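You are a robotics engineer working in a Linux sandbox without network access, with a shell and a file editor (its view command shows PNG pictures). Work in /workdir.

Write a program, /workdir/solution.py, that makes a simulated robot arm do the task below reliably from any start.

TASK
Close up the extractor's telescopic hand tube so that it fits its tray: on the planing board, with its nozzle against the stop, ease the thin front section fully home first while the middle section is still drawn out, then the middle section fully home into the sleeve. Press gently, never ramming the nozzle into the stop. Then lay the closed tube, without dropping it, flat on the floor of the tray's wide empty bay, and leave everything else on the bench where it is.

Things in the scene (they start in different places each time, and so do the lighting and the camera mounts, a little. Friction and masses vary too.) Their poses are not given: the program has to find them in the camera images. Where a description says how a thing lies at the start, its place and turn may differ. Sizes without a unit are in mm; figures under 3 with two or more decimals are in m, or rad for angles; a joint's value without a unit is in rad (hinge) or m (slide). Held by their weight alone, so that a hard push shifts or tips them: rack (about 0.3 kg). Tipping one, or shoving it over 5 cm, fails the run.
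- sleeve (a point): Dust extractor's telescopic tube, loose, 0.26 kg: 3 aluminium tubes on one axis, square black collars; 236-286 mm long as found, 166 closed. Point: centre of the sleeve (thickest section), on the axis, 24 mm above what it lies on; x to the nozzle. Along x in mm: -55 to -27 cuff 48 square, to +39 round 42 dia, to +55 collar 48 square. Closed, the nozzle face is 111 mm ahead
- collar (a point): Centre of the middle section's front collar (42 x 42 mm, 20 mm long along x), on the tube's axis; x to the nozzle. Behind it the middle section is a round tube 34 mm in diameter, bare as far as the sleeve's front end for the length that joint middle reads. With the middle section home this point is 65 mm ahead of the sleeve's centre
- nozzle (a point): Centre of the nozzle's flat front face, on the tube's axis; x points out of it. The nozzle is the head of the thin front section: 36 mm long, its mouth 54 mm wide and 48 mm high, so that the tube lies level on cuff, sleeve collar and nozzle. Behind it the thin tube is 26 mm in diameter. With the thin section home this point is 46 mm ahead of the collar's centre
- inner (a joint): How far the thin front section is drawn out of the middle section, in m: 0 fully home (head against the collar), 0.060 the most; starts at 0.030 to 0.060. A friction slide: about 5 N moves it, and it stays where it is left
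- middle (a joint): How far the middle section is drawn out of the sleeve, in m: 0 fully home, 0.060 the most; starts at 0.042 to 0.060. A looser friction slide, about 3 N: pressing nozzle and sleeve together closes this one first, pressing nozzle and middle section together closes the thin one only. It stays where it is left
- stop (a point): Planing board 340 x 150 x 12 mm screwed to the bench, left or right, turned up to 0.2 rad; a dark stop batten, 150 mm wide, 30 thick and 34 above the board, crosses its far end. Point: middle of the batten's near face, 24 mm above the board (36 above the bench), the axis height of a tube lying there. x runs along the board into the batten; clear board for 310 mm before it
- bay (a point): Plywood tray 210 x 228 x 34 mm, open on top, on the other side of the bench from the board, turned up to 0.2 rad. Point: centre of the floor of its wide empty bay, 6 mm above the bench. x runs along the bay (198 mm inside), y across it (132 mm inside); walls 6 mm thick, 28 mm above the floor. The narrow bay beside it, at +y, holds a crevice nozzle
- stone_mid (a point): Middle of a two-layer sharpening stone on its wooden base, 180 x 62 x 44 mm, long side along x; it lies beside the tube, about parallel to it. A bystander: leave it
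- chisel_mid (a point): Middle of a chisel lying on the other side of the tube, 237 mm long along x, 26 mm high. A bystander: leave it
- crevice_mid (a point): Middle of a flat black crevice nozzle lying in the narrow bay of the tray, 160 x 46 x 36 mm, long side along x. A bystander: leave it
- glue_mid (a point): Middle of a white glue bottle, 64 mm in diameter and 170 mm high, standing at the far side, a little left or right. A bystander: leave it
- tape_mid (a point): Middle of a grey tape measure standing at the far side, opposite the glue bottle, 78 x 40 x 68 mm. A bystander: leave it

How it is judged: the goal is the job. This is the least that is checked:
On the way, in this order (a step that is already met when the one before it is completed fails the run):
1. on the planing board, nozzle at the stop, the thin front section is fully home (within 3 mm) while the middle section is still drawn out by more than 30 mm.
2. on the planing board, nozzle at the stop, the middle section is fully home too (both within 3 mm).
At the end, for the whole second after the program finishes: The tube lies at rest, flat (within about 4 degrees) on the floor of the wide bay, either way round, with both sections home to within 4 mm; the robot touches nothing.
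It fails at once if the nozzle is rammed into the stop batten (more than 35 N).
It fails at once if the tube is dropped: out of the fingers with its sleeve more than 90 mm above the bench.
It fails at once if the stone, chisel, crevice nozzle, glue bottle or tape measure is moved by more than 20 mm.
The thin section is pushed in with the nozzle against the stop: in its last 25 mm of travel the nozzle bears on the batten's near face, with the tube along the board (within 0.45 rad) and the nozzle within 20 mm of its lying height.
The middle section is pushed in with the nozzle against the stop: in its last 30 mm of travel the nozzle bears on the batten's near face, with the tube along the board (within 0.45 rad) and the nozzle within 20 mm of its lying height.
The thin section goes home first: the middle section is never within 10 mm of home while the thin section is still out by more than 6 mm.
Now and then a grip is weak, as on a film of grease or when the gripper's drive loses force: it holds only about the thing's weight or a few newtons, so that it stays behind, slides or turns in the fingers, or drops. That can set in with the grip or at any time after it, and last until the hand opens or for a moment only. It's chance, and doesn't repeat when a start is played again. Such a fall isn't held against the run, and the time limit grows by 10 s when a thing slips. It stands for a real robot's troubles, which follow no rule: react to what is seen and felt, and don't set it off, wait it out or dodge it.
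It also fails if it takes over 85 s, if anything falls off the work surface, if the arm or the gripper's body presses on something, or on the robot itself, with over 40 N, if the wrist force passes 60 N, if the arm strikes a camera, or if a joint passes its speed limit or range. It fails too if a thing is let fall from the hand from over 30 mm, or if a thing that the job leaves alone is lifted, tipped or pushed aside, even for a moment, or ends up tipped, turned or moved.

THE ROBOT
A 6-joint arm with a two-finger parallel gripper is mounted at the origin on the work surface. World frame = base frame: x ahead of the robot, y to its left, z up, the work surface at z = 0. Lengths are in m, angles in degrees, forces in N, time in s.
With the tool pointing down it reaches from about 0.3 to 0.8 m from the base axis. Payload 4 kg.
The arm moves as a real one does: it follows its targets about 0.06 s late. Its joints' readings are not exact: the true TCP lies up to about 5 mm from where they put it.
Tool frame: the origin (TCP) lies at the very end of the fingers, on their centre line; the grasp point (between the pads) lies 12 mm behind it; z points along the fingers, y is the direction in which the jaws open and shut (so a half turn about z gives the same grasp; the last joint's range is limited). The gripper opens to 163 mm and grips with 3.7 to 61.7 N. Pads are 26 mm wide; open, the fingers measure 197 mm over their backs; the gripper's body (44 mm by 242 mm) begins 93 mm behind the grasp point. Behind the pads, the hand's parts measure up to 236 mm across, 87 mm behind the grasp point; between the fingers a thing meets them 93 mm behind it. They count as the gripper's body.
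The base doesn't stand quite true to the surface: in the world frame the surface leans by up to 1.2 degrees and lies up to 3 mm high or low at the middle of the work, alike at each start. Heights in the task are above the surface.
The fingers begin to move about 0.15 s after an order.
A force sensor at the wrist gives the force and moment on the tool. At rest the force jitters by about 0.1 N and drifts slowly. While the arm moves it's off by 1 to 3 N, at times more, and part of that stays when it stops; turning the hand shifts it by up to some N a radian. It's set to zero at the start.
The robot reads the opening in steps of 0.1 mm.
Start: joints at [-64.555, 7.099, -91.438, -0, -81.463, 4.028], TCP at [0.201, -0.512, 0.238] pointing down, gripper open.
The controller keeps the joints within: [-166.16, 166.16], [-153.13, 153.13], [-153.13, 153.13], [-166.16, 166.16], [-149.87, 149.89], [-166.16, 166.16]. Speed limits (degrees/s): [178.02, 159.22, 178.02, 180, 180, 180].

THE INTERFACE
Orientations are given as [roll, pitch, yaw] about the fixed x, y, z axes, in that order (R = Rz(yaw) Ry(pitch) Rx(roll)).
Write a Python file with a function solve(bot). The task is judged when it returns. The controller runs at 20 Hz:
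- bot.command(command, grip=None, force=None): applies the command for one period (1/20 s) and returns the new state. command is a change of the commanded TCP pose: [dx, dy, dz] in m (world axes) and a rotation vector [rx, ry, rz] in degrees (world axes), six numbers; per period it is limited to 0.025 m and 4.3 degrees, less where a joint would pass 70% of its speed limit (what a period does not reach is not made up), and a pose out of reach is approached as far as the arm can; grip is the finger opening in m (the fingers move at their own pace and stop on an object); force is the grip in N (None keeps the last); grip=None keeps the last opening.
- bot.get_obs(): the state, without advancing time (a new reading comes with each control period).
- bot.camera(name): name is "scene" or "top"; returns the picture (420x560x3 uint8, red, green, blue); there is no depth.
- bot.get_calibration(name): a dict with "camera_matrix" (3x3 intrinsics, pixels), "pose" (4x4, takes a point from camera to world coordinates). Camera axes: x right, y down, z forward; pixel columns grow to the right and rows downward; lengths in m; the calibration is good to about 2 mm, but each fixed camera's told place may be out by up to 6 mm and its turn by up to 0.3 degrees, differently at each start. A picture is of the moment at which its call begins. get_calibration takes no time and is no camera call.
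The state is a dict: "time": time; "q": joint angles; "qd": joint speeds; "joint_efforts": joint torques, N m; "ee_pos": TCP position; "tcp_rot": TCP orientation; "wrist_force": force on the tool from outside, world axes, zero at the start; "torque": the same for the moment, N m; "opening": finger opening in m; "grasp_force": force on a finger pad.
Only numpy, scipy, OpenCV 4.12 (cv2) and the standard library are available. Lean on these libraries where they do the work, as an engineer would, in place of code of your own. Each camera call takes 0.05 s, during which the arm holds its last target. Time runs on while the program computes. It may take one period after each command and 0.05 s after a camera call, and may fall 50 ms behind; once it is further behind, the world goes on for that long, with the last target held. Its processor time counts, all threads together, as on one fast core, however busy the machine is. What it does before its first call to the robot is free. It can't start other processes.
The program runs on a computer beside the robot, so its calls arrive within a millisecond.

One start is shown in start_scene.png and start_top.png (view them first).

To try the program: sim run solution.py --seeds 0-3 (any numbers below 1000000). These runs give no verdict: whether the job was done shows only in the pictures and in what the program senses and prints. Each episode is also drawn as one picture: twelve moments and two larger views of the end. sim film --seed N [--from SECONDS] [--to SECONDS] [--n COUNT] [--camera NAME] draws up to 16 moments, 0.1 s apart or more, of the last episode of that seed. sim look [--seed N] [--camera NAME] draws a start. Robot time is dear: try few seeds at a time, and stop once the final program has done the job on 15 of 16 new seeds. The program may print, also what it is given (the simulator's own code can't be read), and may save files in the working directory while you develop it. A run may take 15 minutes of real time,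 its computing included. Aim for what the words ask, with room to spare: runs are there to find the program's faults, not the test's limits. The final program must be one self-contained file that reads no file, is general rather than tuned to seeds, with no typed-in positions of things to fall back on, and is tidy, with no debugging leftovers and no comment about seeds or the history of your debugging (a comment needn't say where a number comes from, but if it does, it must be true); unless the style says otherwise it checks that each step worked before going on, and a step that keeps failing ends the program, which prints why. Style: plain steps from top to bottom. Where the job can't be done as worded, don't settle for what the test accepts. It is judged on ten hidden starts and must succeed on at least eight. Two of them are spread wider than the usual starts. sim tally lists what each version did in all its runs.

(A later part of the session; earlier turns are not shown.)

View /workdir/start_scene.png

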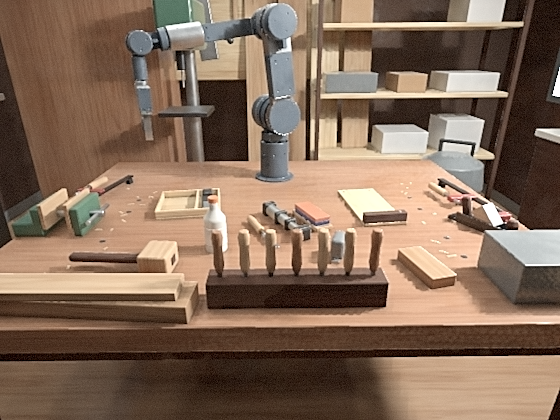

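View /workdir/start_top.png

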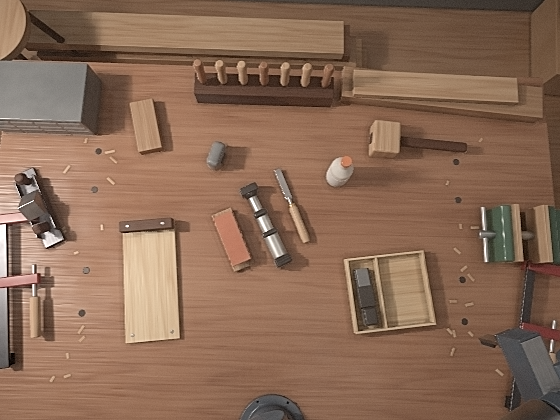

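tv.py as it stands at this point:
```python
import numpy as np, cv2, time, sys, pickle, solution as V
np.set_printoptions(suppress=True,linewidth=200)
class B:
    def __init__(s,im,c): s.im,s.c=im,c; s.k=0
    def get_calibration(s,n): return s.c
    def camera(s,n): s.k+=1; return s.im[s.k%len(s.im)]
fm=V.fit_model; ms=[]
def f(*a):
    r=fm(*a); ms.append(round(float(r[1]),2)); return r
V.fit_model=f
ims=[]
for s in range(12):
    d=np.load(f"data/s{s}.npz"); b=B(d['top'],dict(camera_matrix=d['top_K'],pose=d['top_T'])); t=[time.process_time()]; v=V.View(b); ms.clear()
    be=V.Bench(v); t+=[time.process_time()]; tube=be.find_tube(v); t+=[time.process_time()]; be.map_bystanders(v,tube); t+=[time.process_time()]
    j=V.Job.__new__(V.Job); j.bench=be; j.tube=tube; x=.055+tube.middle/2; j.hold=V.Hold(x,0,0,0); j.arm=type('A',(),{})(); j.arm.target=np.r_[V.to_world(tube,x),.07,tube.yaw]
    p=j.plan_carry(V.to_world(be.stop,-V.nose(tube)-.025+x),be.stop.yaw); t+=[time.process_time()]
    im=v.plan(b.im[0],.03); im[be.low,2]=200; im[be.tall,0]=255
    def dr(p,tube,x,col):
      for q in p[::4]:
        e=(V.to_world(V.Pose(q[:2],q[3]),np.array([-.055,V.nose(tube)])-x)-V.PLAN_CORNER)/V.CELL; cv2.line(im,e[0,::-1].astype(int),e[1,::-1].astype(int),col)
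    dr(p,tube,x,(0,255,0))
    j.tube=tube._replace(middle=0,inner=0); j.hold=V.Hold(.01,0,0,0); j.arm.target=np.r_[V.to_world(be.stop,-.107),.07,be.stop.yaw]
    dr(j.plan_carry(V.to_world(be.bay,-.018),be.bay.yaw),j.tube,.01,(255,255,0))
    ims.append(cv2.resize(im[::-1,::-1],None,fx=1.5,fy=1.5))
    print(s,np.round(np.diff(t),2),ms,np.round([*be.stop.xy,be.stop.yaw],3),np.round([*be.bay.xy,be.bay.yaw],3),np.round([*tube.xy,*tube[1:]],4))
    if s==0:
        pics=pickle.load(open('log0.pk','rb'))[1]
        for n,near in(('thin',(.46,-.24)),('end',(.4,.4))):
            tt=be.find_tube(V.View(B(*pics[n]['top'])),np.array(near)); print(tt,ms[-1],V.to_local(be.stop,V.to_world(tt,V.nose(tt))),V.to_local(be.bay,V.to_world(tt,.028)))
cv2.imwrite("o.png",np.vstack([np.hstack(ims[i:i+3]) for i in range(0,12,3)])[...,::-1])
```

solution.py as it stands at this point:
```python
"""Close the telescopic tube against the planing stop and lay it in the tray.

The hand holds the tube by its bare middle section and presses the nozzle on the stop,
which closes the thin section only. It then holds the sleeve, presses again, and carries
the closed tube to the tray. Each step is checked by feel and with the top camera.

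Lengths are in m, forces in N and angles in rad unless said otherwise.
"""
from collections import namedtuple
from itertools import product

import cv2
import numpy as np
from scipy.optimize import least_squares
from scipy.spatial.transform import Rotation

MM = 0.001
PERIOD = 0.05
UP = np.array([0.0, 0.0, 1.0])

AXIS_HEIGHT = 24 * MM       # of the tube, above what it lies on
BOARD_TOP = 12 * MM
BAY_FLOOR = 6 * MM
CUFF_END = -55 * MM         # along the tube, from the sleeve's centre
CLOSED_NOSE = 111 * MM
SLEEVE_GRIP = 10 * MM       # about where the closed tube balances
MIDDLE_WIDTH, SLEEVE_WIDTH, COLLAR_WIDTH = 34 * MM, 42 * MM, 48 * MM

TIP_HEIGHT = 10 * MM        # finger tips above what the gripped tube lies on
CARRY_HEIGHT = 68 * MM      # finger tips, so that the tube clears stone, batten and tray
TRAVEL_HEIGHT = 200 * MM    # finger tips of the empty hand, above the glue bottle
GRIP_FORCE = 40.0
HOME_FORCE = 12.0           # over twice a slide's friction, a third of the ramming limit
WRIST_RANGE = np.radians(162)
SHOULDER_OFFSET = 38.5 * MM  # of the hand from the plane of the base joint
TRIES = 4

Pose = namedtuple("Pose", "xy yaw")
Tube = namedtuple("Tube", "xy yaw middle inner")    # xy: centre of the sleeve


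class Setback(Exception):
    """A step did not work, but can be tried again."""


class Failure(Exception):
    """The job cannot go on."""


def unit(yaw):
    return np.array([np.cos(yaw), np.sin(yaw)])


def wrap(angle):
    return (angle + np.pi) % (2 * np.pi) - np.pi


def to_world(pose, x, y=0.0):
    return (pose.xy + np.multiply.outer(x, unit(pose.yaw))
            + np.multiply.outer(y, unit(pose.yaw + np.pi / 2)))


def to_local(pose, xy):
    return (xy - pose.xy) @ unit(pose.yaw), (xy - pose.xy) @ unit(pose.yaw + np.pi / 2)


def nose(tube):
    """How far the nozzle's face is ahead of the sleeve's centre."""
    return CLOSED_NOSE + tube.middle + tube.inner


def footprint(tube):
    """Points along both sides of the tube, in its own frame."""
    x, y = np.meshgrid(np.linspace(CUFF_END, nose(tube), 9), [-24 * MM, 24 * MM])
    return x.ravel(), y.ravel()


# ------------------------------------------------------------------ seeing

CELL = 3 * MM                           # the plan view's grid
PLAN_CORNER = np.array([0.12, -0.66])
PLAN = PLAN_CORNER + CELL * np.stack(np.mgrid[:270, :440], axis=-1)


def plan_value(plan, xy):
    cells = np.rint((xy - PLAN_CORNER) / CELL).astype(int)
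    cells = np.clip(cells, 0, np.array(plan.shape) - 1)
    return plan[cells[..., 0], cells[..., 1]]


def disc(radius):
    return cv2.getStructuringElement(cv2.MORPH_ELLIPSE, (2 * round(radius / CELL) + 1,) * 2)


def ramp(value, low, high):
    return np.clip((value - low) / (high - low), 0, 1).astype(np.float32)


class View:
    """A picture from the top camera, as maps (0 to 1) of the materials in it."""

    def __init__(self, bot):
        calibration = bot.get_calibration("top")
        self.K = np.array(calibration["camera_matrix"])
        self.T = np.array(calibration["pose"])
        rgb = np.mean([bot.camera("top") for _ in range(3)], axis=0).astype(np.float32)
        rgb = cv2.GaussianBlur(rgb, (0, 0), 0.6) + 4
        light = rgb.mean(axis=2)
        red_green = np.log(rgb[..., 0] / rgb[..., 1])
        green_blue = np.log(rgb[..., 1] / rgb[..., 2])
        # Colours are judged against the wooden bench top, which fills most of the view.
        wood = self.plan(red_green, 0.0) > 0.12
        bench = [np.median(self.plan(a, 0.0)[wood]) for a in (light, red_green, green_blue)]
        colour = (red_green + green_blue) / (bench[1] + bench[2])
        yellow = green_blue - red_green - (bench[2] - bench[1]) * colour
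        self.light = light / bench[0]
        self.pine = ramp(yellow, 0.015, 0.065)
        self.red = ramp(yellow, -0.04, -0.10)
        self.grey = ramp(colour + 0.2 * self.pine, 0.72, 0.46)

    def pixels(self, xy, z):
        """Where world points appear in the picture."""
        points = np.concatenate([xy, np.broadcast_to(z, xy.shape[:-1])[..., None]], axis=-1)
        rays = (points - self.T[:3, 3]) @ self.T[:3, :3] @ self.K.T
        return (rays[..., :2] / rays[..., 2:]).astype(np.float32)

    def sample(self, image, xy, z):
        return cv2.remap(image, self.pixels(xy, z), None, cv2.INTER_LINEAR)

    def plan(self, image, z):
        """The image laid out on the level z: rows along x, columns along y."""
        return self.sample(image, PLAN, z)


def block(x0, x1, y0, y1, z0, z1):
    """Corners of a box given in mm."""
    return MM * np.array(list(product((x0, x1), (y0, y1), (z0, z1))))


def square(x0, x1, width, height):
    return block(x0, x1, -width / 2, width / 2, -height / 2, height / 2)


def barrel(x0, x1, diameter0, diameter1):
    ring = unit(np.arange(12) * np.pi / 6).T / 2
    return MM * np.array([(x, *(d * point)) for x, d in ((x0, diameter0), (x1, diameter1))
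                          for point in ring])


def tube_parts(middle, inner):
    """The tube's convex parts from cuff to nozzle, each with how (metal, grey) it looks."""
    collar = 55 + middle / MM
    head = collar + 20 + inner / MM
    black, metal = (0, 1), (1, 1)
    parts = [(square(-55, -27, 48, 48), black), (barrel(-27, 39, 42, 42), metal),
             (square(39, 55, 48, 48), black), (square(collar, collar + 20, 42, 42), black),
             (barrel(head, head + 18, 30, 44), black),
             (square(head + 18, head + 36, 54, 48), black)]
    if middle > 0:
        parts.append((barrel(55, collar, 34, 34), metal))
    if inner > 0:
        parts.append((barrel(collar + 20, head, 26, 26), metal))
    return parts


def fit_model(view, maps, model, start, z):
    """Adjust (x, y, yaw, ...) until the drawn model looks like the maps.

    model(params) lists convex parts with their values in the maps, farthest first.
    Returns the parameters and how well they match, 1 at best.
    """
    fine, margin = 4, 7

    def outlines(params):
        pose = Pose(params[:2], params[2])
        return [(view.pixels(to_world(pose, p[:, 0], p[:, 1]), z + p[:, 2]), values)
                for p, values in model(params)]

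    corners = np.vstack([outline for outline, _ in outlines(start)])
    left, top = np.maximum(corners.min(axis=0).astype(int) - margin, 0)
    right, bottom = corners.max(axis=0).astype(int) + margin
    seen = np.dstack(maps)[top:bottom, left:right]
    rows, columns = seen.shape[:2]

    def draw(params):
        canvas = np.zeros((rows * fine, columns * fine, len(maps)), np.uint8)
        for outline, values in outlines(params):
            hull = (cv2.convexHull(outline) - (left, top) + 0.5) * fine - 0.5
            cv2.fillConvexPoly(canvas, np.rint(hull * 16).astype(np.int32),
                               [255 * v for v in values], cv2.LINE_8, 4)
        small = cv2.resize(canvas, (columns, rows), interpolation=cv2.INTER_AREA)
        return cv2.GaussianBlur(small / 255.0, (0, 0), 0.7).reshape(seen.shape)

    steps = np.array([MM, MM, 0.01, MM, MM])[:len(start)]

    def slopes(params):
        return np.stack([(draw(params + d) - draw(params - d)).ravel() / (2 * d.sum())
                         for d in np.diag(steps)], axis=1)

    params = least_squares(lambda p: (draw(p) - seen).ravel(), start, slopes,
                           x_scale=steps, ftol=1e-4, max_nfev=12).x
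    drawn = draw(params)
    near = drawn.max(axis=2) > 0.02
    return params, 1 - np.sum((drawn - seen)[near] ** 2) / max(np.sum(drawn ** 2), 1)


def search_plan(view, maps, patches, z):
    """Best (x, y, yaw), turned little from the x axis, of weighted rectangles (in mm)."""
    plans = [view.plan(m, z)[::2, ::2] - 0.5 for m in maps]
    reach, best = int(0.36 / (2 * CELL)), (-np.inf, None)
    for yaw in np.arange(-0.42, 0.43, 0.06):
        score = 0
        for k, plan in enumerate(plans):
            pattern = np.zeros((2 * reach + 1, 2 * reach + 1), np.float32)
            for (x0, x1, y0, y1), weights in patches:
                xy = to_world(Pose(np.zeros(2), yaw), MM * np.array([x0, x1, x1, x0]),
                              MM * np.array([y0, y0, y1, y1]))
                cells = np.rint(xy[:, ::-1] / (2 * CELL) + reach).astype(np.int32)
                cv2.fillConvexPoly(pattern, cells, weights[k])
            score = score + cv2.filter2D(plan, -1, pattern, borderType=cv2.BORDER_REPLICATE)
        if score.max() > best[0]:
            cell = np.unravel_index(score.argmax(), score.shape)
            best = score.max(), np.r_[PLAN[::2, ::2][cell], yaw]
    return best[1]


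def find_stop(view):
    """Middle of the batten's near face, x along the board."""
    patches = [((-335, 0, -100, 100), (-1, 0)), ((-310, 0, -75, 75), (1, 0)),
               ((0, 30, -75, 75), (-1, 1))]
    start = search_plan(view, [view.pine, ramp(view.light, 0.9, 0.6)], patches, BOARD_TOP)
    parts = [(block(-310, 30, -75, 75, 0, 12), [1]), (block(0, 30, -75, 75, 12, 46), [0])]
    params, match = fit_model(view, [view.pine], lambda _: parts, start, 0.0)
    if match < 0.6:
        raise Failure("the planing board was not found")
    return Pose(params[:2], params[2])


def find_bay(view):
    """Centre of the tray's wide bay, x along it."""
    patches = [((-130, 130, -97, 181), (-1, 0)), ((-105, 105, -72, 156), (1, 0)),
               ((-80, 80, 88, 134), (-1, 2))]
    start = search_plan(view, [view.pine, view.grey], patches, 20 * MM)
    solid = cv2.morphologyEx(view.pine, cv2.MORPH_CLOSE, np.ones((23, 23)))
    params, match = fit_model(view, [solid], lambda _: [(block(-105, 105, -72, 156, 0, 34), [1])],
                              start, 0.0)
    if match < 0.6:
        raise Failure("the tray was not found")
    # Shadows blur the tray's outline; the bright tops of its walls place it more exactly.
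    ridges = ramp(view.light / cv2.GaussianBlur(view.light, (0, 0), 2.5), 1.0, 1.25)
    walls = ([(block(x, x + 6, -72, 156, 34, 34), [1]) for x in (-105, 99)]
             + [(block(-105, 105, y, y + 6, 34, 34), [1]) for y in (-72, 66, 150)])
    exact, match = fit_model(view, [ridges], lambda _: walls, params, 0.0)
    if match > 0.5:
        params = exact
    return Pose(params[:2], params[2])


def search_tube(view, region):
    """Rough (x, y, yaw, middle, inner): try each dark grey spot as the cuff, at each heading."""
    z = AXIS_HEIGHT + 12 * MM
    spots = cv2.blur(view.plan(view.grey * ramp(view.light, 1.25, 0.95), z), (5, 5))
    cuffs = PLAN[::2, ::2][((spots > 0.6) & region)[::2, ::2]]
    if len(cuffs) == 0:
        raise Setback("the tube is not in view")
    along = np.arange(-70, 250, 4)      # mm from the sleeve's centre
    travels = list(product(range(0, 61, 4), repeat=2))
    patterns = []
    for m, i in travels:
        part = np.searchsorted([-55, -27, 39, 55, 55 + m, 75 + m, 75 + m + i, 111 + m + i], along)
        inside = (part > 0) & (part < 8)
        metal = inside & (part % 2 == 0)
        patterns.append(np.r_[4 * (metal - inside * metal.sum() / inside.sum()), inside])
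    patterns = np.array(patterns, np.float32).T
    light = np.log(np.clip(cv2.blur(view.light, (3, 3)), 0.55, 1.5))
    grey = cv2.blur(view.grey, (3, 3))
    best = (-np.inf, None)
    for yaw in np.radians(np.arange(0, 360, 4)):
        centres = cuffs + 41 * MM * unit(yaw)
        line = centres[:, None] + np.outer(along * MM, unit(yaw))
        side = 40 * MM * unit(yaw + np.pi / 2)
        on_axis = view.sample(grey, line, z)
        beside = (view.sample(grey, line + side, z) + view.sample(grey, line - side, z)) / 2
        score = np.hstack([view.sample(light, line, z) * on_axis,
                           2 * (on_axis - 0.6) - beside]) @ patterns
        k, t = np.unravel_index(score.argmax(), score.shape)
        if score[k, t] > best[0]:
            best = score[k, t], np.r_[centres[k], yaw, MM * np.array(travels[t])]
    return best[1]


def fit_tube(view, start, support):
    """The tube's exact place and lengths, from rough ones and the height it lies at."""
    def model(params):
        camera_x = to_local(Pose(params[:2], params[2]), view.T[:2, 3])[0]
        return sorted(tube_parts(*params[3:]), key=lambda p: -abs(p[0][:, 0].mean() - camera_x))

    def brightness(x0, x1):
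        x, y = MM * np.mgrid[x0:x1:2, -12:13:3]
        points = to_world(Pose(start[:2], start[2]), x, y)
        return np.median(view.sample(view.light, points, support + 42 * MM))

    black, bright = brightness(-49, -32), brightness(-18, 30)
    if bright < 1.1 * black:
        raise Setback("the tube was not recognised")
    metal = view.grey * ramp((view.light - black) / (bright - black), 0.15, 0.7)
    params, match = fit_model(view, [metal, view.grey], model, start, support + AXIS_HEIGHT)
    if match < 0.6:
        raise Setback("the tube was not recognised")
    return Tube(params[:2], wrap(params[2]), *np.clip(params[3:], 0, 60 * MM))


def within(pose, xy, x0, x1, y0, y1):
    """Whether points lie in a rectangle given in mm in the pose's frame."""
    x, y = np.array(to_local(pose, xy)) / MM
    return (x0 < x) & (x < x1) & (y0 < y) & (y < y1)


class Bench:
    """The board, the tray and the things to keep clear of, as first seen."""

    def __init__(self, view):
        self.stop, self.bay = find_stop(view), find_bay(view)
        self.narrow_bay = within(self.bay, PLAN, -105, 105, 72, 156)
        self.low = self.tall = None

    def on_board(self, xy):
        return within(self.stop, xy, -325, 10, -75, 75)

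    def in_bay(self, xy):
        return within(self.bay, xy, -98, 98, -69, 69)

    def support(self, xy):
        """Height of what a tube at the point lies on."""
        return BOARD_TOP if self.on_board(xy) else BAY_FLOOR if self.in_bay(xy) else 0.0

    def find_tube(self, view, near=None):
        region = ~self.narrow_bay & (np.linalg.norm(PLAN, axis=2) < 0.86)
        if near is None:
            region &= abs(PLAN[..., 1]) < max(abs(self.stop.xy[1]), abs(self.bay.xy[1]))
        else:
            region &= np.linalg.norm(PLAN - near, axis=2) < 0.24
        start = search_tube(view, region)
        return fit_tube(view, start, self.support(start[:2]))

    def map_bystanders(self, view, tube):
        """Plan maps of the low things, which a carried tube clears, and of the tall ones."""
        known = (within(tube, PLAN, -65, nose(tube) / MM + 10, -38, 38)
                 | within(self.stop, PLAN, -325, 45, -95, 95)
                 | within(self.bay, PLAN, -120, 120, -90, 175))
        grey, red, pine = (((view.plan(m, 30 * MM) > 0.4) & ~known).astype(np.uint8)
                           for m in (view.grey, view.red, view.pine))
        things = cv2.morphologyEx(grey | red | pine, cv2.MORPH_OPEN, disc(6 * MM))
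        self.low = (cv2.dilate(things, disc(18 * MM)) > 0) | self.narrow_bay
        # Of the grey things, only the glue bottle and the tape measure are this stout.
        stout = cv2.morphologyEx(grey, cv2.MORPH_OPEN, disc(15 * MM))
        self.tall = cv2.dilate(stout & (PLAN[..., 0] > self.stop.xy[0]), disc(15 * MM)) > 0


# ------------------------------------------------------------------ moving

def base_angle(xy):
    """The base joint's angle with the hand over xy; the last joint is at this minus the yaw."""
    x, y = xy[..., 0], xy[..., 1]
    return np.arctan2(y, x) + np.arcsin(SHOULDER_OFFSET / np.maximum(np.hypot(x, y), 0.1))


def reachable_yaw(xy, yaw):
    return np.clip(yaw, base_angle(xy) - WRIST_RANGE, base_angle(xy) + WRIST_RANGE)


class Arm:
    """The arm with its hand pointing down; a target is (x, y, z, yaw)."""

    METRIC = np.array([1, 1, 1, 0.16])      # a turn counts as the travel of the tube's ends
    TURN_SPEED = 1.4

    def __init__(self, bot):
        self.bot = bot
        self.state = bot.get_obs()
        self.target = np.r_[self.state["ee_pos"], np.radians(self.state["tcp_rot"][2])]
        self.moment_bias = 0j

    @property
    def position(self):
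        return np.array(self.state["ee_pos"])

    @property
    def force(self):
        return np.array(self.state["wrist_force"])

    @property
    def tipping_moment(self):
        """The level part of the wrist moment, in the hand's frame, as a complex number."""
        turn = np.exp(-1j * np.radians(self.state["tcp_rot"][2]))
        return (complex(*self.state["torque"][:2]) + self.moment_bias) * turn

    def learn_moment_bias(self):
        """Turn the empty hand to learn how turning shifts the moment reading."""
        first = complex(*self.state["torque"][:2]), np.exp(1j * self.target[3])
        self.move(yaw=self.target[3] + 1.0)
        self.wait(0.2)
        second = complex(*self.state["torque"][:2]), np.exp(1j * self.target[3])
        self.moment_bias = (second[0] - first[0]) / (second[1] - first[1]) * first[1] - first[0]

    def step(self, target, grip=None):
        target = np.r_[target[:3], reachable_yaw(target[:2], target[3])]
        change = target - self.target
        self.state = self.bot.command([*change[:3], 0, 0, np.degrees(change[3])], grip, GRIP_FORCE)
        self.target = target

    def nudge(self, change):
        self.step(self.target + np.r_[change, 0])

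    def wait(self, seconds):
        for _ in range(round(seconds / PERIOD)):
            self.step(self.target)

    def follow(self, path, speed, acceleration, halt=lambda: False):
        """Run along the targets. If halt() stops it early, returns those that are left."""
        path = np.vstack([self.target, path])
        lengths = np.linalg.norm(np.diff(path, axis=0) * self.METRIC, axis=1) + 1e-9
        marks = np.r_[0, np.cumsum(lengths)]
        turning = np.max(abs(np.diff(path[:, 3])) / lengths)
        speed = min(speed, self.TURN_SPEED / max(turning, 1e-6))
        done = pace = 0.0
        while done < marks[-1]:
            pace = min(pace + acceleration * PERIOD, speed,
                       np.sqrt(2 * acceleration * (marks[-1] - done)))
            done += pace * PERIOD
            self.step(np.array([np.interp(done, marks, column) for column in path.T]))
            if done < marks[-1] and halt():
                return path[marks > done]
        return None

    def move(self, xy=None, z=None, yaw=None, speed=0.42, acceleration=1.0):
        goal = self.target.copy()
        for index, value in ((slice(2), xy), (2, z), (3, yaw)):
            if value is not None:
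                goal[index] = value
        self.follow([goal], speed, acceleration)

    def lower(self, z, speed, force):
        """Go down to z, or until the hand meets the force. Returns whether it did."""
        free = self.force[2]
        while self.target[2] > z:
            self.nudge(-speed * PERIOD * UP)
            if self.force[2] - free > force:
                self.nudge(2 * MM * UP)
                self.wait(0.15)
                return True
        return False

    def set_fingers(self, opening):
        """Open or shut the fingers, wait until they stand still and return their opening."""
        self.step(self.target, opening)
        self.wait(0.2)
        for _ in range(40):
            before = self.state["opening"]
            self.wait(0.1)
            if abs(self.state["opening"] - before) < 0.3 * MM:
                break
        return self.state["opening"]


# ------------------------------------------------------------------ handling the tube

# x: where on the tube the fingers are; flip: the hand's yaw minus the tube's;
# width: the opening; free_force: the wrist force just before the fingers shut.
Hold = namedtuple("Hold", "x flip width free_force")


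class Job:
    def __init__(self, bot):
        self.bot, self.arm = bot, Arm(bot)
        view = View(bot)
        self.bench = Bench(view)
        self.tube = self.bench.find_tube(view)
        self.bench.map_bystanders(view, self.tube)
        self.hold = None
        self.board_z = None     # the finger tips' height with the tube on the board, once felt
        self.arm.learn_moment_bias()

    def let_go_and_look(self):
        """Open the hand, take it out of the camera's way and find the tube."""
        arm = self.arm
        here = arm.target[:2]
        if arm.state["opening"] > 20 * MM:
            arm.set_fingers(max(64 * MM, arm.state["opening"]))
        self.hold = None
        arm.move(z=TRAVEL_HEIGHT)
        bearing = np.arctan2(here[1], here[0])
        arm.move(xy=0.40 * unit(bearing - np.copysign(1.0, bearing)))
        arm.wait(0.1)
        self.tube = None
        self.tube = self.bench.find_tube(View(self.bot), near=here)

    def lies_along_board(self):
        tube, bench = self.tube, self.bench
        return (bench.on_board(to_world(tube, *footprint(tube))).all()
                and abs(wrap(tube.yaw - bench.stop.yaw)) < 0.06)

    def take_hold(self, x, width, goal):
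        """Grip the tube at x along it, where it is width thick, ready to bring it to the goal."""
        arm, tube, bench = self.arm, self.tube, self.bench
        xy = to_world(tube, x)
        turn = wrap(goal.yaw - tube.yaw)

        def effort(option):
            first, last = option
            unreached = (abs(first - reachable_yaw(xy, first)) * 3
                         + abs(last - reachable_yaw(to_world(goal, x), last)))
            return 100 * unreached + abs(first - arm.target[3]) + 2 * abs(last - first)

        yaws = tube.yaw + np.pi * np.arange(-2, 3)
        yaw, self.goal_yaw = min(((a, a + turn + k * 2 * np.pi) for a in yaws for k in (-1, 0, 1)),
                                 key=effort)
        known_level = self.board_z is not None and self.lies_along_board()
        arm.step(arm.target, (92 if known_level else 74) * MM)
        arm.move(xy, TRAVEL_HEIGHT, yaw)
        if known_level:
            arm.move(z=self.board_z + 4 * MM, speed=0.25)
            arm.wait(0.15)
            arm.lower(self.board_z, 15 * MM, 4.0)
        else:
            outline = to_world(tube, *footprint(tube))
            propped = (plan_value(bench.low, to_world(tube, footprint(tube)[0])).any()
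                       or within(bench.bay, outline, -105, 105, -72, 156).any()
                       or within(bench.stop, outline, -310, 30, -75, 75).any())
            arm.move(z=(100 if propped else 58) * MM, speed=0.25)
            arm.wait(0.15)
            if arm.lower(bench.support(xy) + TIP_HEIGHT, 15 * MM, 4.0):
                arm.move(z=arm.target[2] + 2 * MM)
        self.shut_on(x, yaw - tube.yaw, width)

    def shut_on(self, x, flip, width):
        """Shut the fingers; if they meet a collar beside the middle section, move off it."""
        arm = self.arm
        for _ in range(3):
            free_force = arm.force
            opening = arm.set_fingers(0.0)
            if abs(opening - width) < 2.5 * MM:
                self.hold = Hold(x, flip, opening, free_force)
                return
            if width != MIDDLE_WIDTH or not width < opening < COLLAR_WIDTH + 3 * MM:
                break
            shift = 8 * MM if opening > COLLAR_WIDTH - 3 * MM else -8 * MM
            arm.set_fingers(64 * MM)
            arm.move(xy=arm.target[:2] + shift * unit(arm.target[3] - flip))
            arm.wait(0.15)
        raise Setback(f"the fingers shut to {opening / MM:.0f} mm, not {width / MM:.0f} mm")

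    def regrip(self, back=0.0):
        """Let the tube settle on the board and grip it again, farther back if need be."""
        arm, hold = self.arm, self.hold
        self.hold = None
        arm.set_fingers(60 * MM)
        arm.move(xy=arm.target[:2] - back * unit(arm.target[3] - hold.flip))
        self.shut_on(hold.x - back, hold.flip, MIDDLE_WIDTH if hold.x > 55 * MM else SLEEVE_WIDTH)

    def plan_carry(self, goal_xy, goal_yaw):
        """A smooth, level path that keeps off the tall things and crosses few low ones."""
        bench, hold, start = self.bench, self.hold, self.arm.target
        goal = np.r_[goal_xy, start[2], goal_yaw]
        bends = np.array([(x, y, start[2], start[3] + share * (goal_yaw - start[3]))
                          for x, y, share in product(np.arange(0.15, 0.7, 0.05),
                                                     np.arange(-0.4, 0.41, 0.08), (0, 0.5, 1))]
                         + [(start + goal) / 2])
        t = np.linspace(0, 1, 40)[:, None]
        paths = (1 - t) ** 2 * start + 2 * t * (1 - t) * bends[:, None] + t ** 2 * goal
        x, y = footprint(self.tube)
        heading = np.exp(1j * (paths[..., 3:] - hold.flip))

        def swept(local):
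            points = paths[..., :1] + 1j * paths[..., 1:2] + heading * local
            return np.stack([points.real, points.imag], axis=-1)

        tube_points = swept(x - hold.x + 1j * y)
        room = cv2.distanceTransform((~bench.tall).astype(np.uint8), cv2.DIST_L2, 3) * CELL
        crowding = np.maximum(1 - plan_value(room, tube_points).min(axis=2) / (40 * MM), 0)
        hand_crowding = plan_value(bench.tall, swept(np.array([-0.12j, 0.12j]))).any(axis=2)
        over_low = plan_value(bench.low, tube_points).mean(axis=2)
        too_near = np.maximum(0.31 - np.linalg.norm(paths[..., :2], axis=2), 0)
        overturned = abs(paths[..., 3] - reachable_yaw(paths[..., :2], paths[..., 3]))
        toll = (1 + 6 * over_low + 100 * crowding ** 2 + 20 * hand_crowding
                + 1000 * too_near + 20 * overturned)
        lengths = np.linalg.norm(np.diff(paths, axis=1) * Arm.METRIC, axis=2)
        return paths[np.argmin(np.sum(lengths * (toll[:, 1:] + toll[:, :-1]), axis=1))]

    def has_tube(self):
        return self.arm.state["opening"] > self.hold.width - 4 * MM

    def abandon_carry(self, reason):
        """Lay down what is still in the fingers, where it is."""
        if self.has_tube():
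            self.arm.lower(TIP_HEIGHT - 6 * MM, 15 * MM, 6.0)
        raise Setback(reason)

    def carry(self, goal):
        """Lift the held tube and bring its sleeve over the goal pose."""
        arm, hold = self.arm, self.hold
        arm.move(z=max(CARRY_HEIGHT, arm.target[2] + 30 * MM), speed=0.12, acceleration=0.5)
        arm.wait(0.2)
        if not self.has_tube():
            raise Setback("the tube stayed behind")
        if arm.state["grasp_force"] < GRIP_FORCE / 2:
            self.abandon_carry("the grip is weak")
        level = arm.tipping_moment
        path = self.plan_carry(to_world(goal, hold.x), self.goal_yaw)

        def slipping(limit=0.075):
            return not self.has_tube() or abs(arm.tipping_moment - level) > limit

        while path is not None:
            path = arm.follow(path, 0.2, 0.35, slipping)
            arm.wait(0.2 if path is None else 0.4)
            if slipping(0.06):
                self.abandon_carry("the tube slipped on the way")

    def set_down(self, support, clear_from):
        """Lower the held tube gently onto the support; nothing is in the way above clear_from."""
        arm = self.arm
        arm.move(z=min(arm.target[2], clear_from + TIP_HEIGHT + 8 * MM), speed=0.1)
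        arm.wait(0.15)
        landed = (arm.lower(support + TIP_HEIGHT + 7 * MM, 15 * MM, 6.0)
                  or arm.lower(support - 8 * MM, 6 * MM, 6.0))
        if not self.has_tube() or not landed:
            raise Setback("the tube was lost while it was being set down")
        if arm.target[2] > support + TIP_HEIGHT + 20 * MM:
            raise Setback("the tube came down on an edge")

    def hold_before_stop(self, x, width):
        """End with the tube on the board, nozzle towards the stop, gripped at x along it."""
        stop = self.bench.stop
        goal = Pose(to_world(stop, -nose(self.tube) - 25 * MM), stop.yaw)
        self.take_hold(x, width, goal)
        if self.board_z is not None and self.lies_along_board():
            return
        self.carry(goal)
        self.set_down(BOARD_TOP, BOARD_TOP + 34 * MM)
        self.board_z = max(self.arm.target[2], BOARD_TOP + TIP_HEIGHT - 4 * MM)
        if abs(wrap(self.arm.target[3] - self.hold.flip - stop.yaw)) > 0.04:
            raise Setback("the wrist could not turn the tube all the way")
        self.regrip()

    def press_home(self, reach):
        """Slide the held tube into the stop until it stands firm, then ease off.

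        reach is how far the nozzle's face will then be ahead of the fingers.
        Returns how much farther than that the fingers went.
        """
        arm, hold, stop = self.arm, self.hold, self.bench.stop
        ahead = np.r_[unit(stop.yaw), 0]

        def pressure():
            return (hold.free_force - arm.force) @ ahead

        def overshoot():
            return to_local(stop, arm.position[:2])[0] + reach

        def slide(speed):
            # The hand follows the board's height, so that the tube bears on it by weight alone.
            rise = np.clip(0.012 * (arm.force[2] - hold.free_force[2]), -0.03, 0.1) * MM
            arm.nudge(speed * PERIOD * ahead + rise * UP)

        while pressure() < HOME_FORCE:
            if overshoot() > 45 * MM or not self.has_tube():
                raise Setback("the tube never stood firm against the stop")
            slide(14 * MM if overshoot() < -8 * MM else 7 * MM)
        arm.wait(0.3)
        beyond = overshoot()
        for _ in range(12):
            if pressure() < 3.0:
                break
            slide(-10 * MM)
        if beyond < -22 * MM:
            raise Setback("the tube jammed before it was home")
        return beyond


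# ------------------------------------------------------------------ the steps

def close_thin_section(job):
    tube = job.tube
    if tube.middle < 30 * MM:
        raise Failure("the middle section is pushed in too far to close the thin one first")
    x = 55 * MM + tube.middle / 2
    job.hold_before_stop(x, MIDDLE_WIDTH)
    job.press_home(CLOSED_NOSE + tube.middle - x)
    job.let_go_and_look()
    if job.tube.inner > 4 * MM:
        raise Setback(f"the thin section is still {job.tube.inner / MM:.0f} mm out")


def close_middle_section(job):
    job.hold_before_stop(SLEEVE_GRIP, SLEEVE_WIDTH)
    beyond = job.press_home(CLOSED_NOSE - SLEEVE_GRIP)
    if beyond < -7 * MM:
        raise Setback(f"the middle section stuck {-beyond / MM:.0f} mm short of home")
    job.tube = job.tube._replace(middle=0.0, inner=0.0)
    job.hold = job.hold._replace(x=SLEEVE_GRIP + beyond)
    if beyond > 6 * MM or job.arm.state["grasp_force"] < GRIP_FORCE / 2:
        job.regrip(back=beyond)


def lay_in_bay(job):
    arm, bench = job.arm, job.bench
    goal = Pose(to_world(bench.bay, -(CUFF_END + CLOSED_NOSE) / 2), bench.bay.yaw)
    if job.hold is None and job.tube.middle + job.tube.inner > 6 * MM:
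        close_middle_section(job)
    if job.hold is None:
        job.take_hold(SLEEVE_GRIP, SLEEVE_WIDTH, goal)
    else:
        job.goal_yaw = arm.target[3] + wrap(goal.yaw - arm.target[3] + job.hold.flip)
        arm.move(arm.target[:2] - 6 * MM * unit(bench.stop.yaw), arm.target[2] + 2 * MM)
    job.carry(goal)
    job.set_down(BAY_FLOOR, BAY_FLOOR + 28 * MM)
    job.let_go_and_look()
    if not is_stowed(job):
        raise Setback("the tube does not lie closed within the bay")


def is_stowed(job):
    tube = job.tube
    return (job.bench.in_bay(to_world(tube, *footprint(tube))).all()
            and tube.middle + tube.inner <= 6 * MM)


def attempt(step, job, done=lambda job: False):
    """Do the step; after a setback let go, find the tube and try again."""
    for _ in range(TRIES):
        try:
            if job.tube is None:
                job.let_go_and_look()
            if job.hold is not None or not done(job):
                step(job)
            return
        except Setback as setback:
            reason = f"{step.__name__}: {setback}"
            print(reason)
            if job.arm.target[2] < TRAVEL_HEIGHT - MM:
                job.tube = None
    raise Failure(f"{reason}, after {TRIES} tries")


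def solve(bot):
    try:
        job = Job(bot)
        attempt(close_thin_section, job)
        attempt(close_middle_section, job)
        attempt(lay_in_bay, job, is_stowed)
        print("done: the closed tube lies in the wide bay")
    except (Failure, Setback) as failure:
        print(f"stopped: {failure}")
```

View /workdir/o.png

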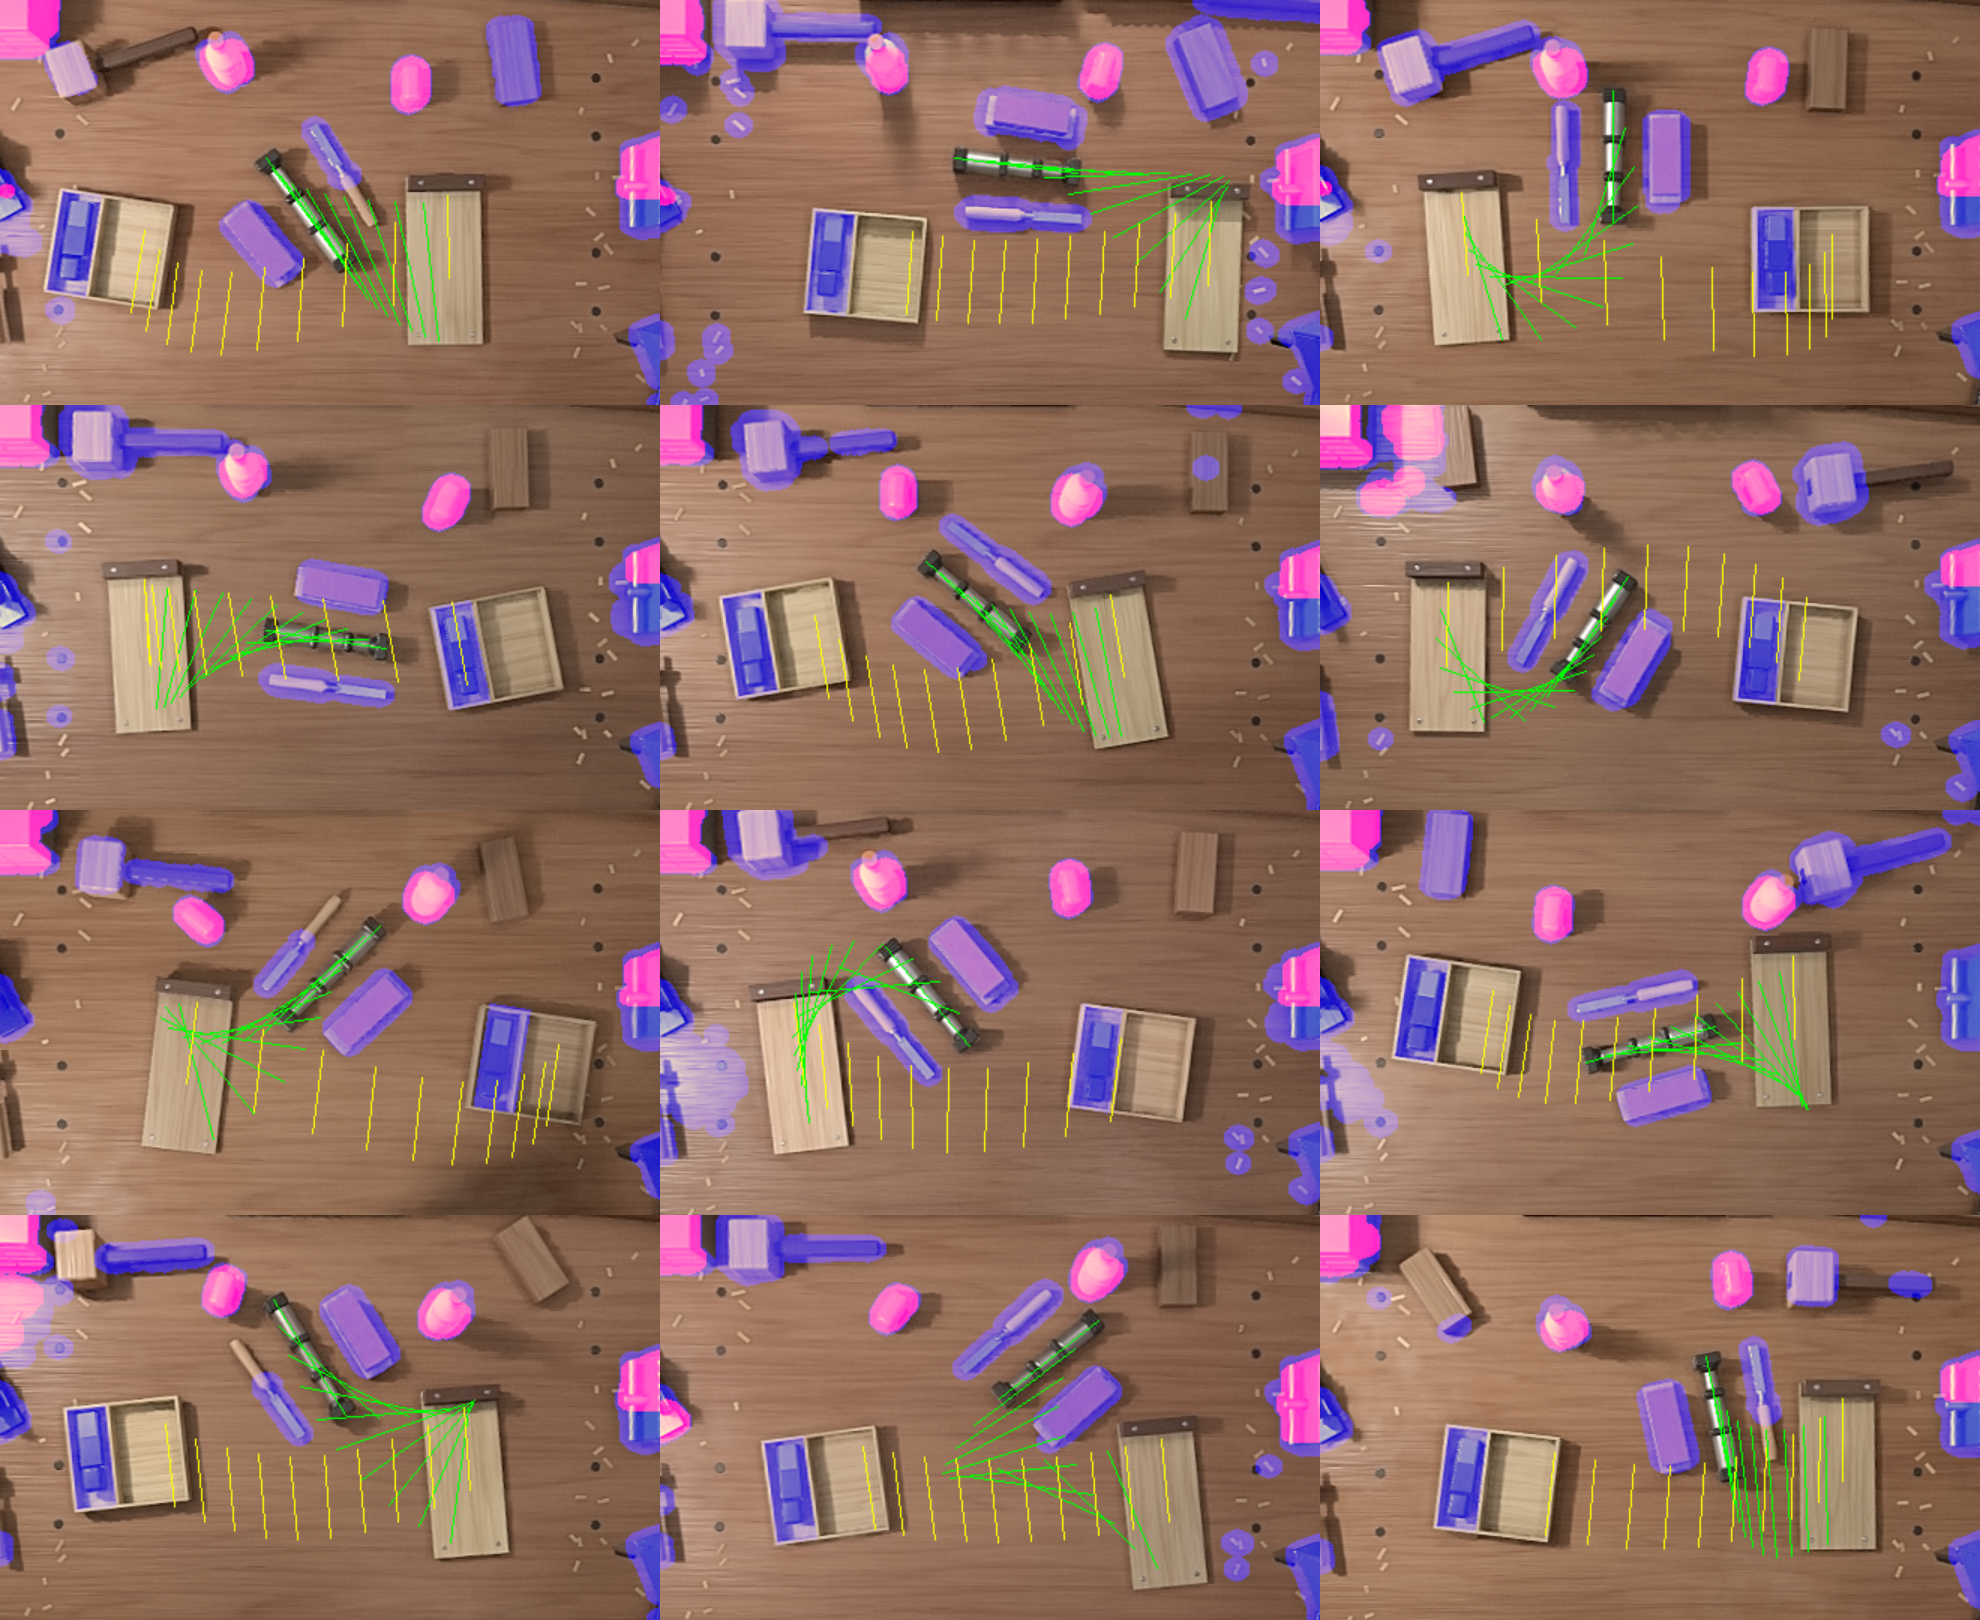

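```bash
cd /workdir; python3 - <<'E'
s=open('solution.py').read()
a=s.index('    solid = cv2.morphologyEx(view.pine'); b=s.index('def search_tube')
s=s[:a]+'''    # Shadows blur the tray's outline; the bright tops of its walls place it exactly.
    ridges = ramp(view.light / cv2.GaussianBlur(view.light, (0, 0), 2.5), 0.95, 1.4)
    walls = MM * np.array([(x, y) for x in (-102, 102) for y in range(-69, 154, 12)]
                          + [(x, y) for x in range(-102, 103, 12) for y in (-69, 69, 153)])
    shifts = MM * np.array(list(product(range(-18, 19), repeat=2)))
    best = (-np.inf, None)
    for yaw in start[2] + np.arange(-0.09, 0.091, 0.01):
        points = to_world(Pose(start[:2], yaw), *walls.T) + shifts[:, None]
        score = view.sample(ridges, points, 34 * MM).mean(axis=1)
        if score.max() > best[0]:
            best = score.max(), Pose(start[:2] + shifts[score.argmax()], yaw)
    if best[0] < 0.25:
        raise Failure("the tray was not found")
    return best[1]


'''+s[b:]
s=s.replace('''        grey, red, pine = (((view.plan(m, 30 * MM) > 0.4) & ~known).astype(np.uint8)
                           for m in (view.grey, view.red, view.pine))
        things = cv2.morphologyEx(grey | red | pine, cv2.MORPH_OPEN, disc(6 * MM))
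''','''        surround = cv2.medianBlur(np.minimum(100 * view.light, 255).astype(np.uint8), 41) / 100
        pale = ramp(view.light / (surround + 0.01), 1.1, 1.3)
        grey, red, pale = (((view.plan(m, 30 * MM) > 0.4) & ~known).astype(np.uint8)
                           for m in (view.grey, view.red, np.maximum(pale, view.pine)))
        things = cv2.morphologyEx(grey | red | pale, cv2.MORPH_OPEN, disc(6 * MM))
''')
s=s.replace("job.tube.inner > 4 * MM","job.tube.inner > GAP_SEEN").replace("job.tube.middle + job.tube.inner > 6 * MM","not looks_closed(job.tube)").replace("tube.middle + tube.inner <= 6 * MM","looks_closed(tube)")
s=s.replace("TRIES = 4\n","GAP_SEEN = 7 * MM           # the least draw that the camera tells from a glint on a collar\nTRIES = 4\n")
s=s.replace('''def footprint(tube):''','''def looks_closed(tube):
    return max(tube.middle, tube.inner) < GAP_SEEN


def footprint(tube):''')
open('solution.py','w').write(s)
E
sed 's/    if best\[0\] < 0.25:/    print(best[0], np.r_[best[1].xy,best[1].yaw]-start)\n&/' solution.py > soltmp.py; sed 's/solution as V/soltmp as V/' tv.py > tv3.py; OMP_NUM_THREADS=1 OPENBLAS_NUM_THREADS=1 python3 tv3.py
cat > wrap.txt <<'E'

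import pickle, time as _t, sys as _s
_solve=solve
class _W:
    def __init__(s,b): s.b=b; s.log=[]; s.pics=[]
    def get_obs(s): return s.b.get_obs()
    def get_calibration(s,n): return s.b.get_calibration(n)
    def camera(s,n):
        im=s.b.camera(n); s.pics.append((s.b.get_obs()['time'],im,s.b.get_calibration(n))); return im
    def command(s,c,g=None,f=None):
        o=s.b.command(c,g,f); fr=_s._getframe(1); arm=fr.f_locals['self']; names=[]
        while fr and fr.f_code.co_name!='solve': names.append(fr.f_code.co_name); fr=fr.f_back
        s.log.append(('/'.join(n for n in names[::-1] if n not in('step','attempt','nudge','hold_before_stop')),arm.target.copy(),o,arm.tipping_moment)); return o
def _tr(cls,name,fmt):
    f=getattr(cls,name)
    def g(self,*a,**k):
        r=f(self,*a,**k); print('%.1f'%_w.b.get_obs()['time'],name,fmt(self,r)); return r
    setattr(cls,name,g)
_r=lambda *a:np.round(np.hstack(a)*1000,1).tolist()
_tr(Bench,'find_tube',lambda s,t:(_r(*t),'nose@stop',_r(*to_local(s.stop,to_world(t,nose(t)))),'mid@bay',_r(*to_local(s.bay,to_world(t,.028))),_r(s.stop.yaw,s.bay.yaw)))
_tr(Job,'press_home',lambda s,r:_r(r))
_tr(Job,'set_down',lambda s,r:_r(s.arm.position))
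def solve(bot):
    global _w
    _w=_W(bot)
    try: _solve(_w)
    finally:
        n='/workdir/logs/%d.pk'%(_t.time_ns()//1000%10**9); print(n); pickle.dump((_w.log,_w.pics),open(n,'wb'))
E
mkdir -p logs; cat solution.py wrap.txt > dev.py; sim run dev.py --seeds 1-3
```

```text
0.8027908 [-0.002 -0.003  0.02 ]
0 [1.42 0.53 0.06 0.05] [0.97, 0.9] [ 0.545 -0.237  0.016] [ 0.424  0.399 -0.16 ] [ 0.4373 -0.0045  0.6461  0.0562  0.0531]
Tube(xy=array([ 0.37709566, -0.23850112]), yaw=np.float64(-0.007889695513379813), middle=np.float64(0.057683021344472576), inner=np.float64(0.0003142061218370035)) 0.86 (np.float64(0.0012257249170210057), np.float64(-0.0031303873971874996)) (np.float64(0.08293699481867145), np.float64(-0.6325885341577233))
Tube(xy=array([0.40503118, 0.40845887]), yaw=np.float64(-0.18253468778660142), middle=np.float64(0.0), inner=np.float64(0.003100884433810517)) 0.79 (np.float64(-0.017638096961924143), np.float64(0.6248305763912144)) (np.float64(0.007759388428830717), np.float64(0.005685056857544041))
0.8880804 [ 0.004 -0.005  0.09 ]
1 [1.32 0.77 0.09 0.06] [0.94, 0.83] [ 0.531 -0.442 -0.035] [ 0.394  0.205 -0.09 ] [ 0.6059  0.016  -1.6938  0.0464  0.0368]
0.8212791 [ 0.002  0.002 -0.   ]
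2 [1.55 0.68 0.07 0.04] [0.97, 0.89] [0.552 0.377 0.066] [ 0.41  -0.364 -0.   ] [0.6927 0.0724 3.1365 0.0535 0.0438]
0.77553195 [0.    0.003 0.01 ]
3 [1.41 0.42 0.06 0.04] [0.98, 0.8] [0.586 0.371 0.055] [ 0.45  -0.375  0.19 ] [ 0.4698  0.0717 -1.7164  0.0503  0.0247]
0.8501042 [ 0.    -0.004 -0.01 ]
4 [1.56 0.7  0.09 0.04] [0.95, 0.85] [ 0.556 -0.242  0.15 ] [0.468 0.368 0.17 ] [ 0.4876 -0.0291  0.8795  0.0449  0.0478]
0.91547346 [-0.006  0.002 -0.09 ]
5 [1.23 0.6  0.06 0.04] [0.98, 0.88] [ 0.58   0.405 -0.011] [ 0.426 -0.334 -0.09 ] [0.5418 0.0735 2.5585 0.0461 0.0293]
0.76576024 [-0.008  0.006 -0.03 ]
6 [1.31 0.41 0.05 0.04] [0.9, 0.77] [ 0.552  0.266 -0.112] [ 0.412 -0.444 -0.15 ] [ 0.6597 -0.0606  2.3633  0.051   0.06  ]
0.8292171 [-0.003  0.004 -0.07 ]
7 [1.35 0.44 0.06 0.04] [0.94, 0.9] [0.551 0.391 0.118] [ 0.417 -0.326 -0.13 ] [ 0.6135  0.1719 -2.4402  0.0563  0.0356]
0.9156554 [0.002 0.002 0.03 ]
8 [1.29 0.42 0.05 0.04] [0.95, 0.85] [ 0.644 -0.286  0.029] [ 0.512  0.344 -0.15 ] [ 0.4829 -0.0787  1.8431  0.0468  0.0577]
0.85762215 [ 0.004 -0.009  0.09 ]
9 [1.31 0.59 0.08 0.06] [0.95, 0.81] [ 0.551 -0.269  0.066] [0.454 0.363 0.09 ] [ 0.7125  0.0826 -2.5874  0.056   0.0473]
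0.8227668 [ 0.003 -0.002  0.07 ]
10 [1.84 0.97 0.1  0.07] [0.97, 0.82] [ 0.488 -0.344  0.088] [0.393 0.286 0.13 ] [ 0.6854 -0.1736  2.2463  0.0428  0.0447]
0.91673255 [ 0.009 -0.002  0.06 ]
11 [1.47 0.62 0.06 0.03] [0.96, 0.87] [ 0.568 -0.386  0.003] [ 0.387  0.262 -0.12 ] [ 0.4513 -0.1534  0.2033  0.0558  0.0321]
seed 1: stopped at 95.01 s: out of time (95.01 s, 1.12 s of it while the program computed)
  peaks (forces smoothed over 0.04 s; joint_speed as a share of its limit): {'wrist_N': 15.22, 'joint_speed': 0.56}
  printed:
    0.8 find_tube ([605.9, 16.0, -1693.8, 46.4, 36.8], 'nose@stop', [41.6, 266.4], 'mid@bay', [227.1, -197.2], [-35.4, -90.0])
    17.0 set_down [390.3, -436.6, 21.5]
    23.8 press_home [-1.2]
    27.6 find_tube ([372.7, -432.0, -13.8, 49.3, 3.8], 'nose@stop', [5.4, 7.5], 'mid@bay', [63.9, -634.2], [-35.4, -90.0])
    36.6 press_home [4.0]
    /workdir/logs/89845834.pk
seed 2: stopped at 85.00 s: out of time (85.0 s, 0.98 s of it while the program computed)
  peaks (forces smoothed over 0.04 s; joint_speed as a share of its limit): {'wrist_N': 27.12, 'joint_speed': 0.44}
  printed:
    0.7 find_tube ([692.7, 72.4, 3136.5, 53.5, 43.8], 'nose@stop', [-87.0, -298.2], 'mid@bay', [254.7, 436.6], [65.9, -0.0])
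    18.1 set_down [400.5, 366.8, 25.5]
    23.6 press_home [-19.3]
    27.0 find_tube ([385.7, 371.1, 53.9, 55.3, 2.7], 'nose@stop', [3.2, 3.3], 'mid@bay', [3.7, 736.6], [65.9, -0.0])
    35.9 press_home [0.4]
    lay_in_bay: the tube came down on an edge
    54.0 find_tube ([386.6, -361.6, -1000.2, 0.0, 8.6], 'nose@stop', [-155.3, -830.6], 'mid@bay', [-8.3, -21.2], [65.9, -0.0])
    73.9 set_down [417.2, 367.8, 12.7]
    79.7 press_home [5.6]
    /workdir/logs/70239415.pk
seed 3: ran (49.23 s, 1.23 s of it while the program computed)
  peaks (forces smoothed over 0.04 s; joint_speed as a share of its limit): {'wrist_N': 15.77, 'joint_speed': 0.62}
  printed:
    1.1 find_tube ([469.8, 71.7, -1716.4, 50.3, 24.7], 'nose@stop', [-169.8, -474.4], 'mid@bay', [94.6, 408.5], [54.8, 190.0])
    16.7 set_down [455.9, 363.4, 24.3]
    23.3 press_home [4.3]
    26.7 find_tube ([423.8, 359.3, 73.0, 49.8, 3.4], 'nose@stop', [1.2, 0.6], 'mid@bay', [140.8, 722.7], [54.8, 190.0])
    34.9 press_home [-2.2]
    44.7 set_down [430.2, -379.0, 14.5]
    47.9 find_tube ([419.6, -388.4, 220.6, 0.0, 4.1], 'nose@stop', [-94.7, -729.7], 'mid@bay', [-4.4, -6.5], [54.8, 190.0])
    done: the closed tube lies in the wide bay
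    /workdir/logs/999253313.pk
seed 1 drawn, picture: /workdir/pics/film_16_1.png
seed 2 drawn, picture: /workdir/pics/film_16_2.png
seed 3 drawn, picture: /workdir/pics/film_16_3.png
3 run
```

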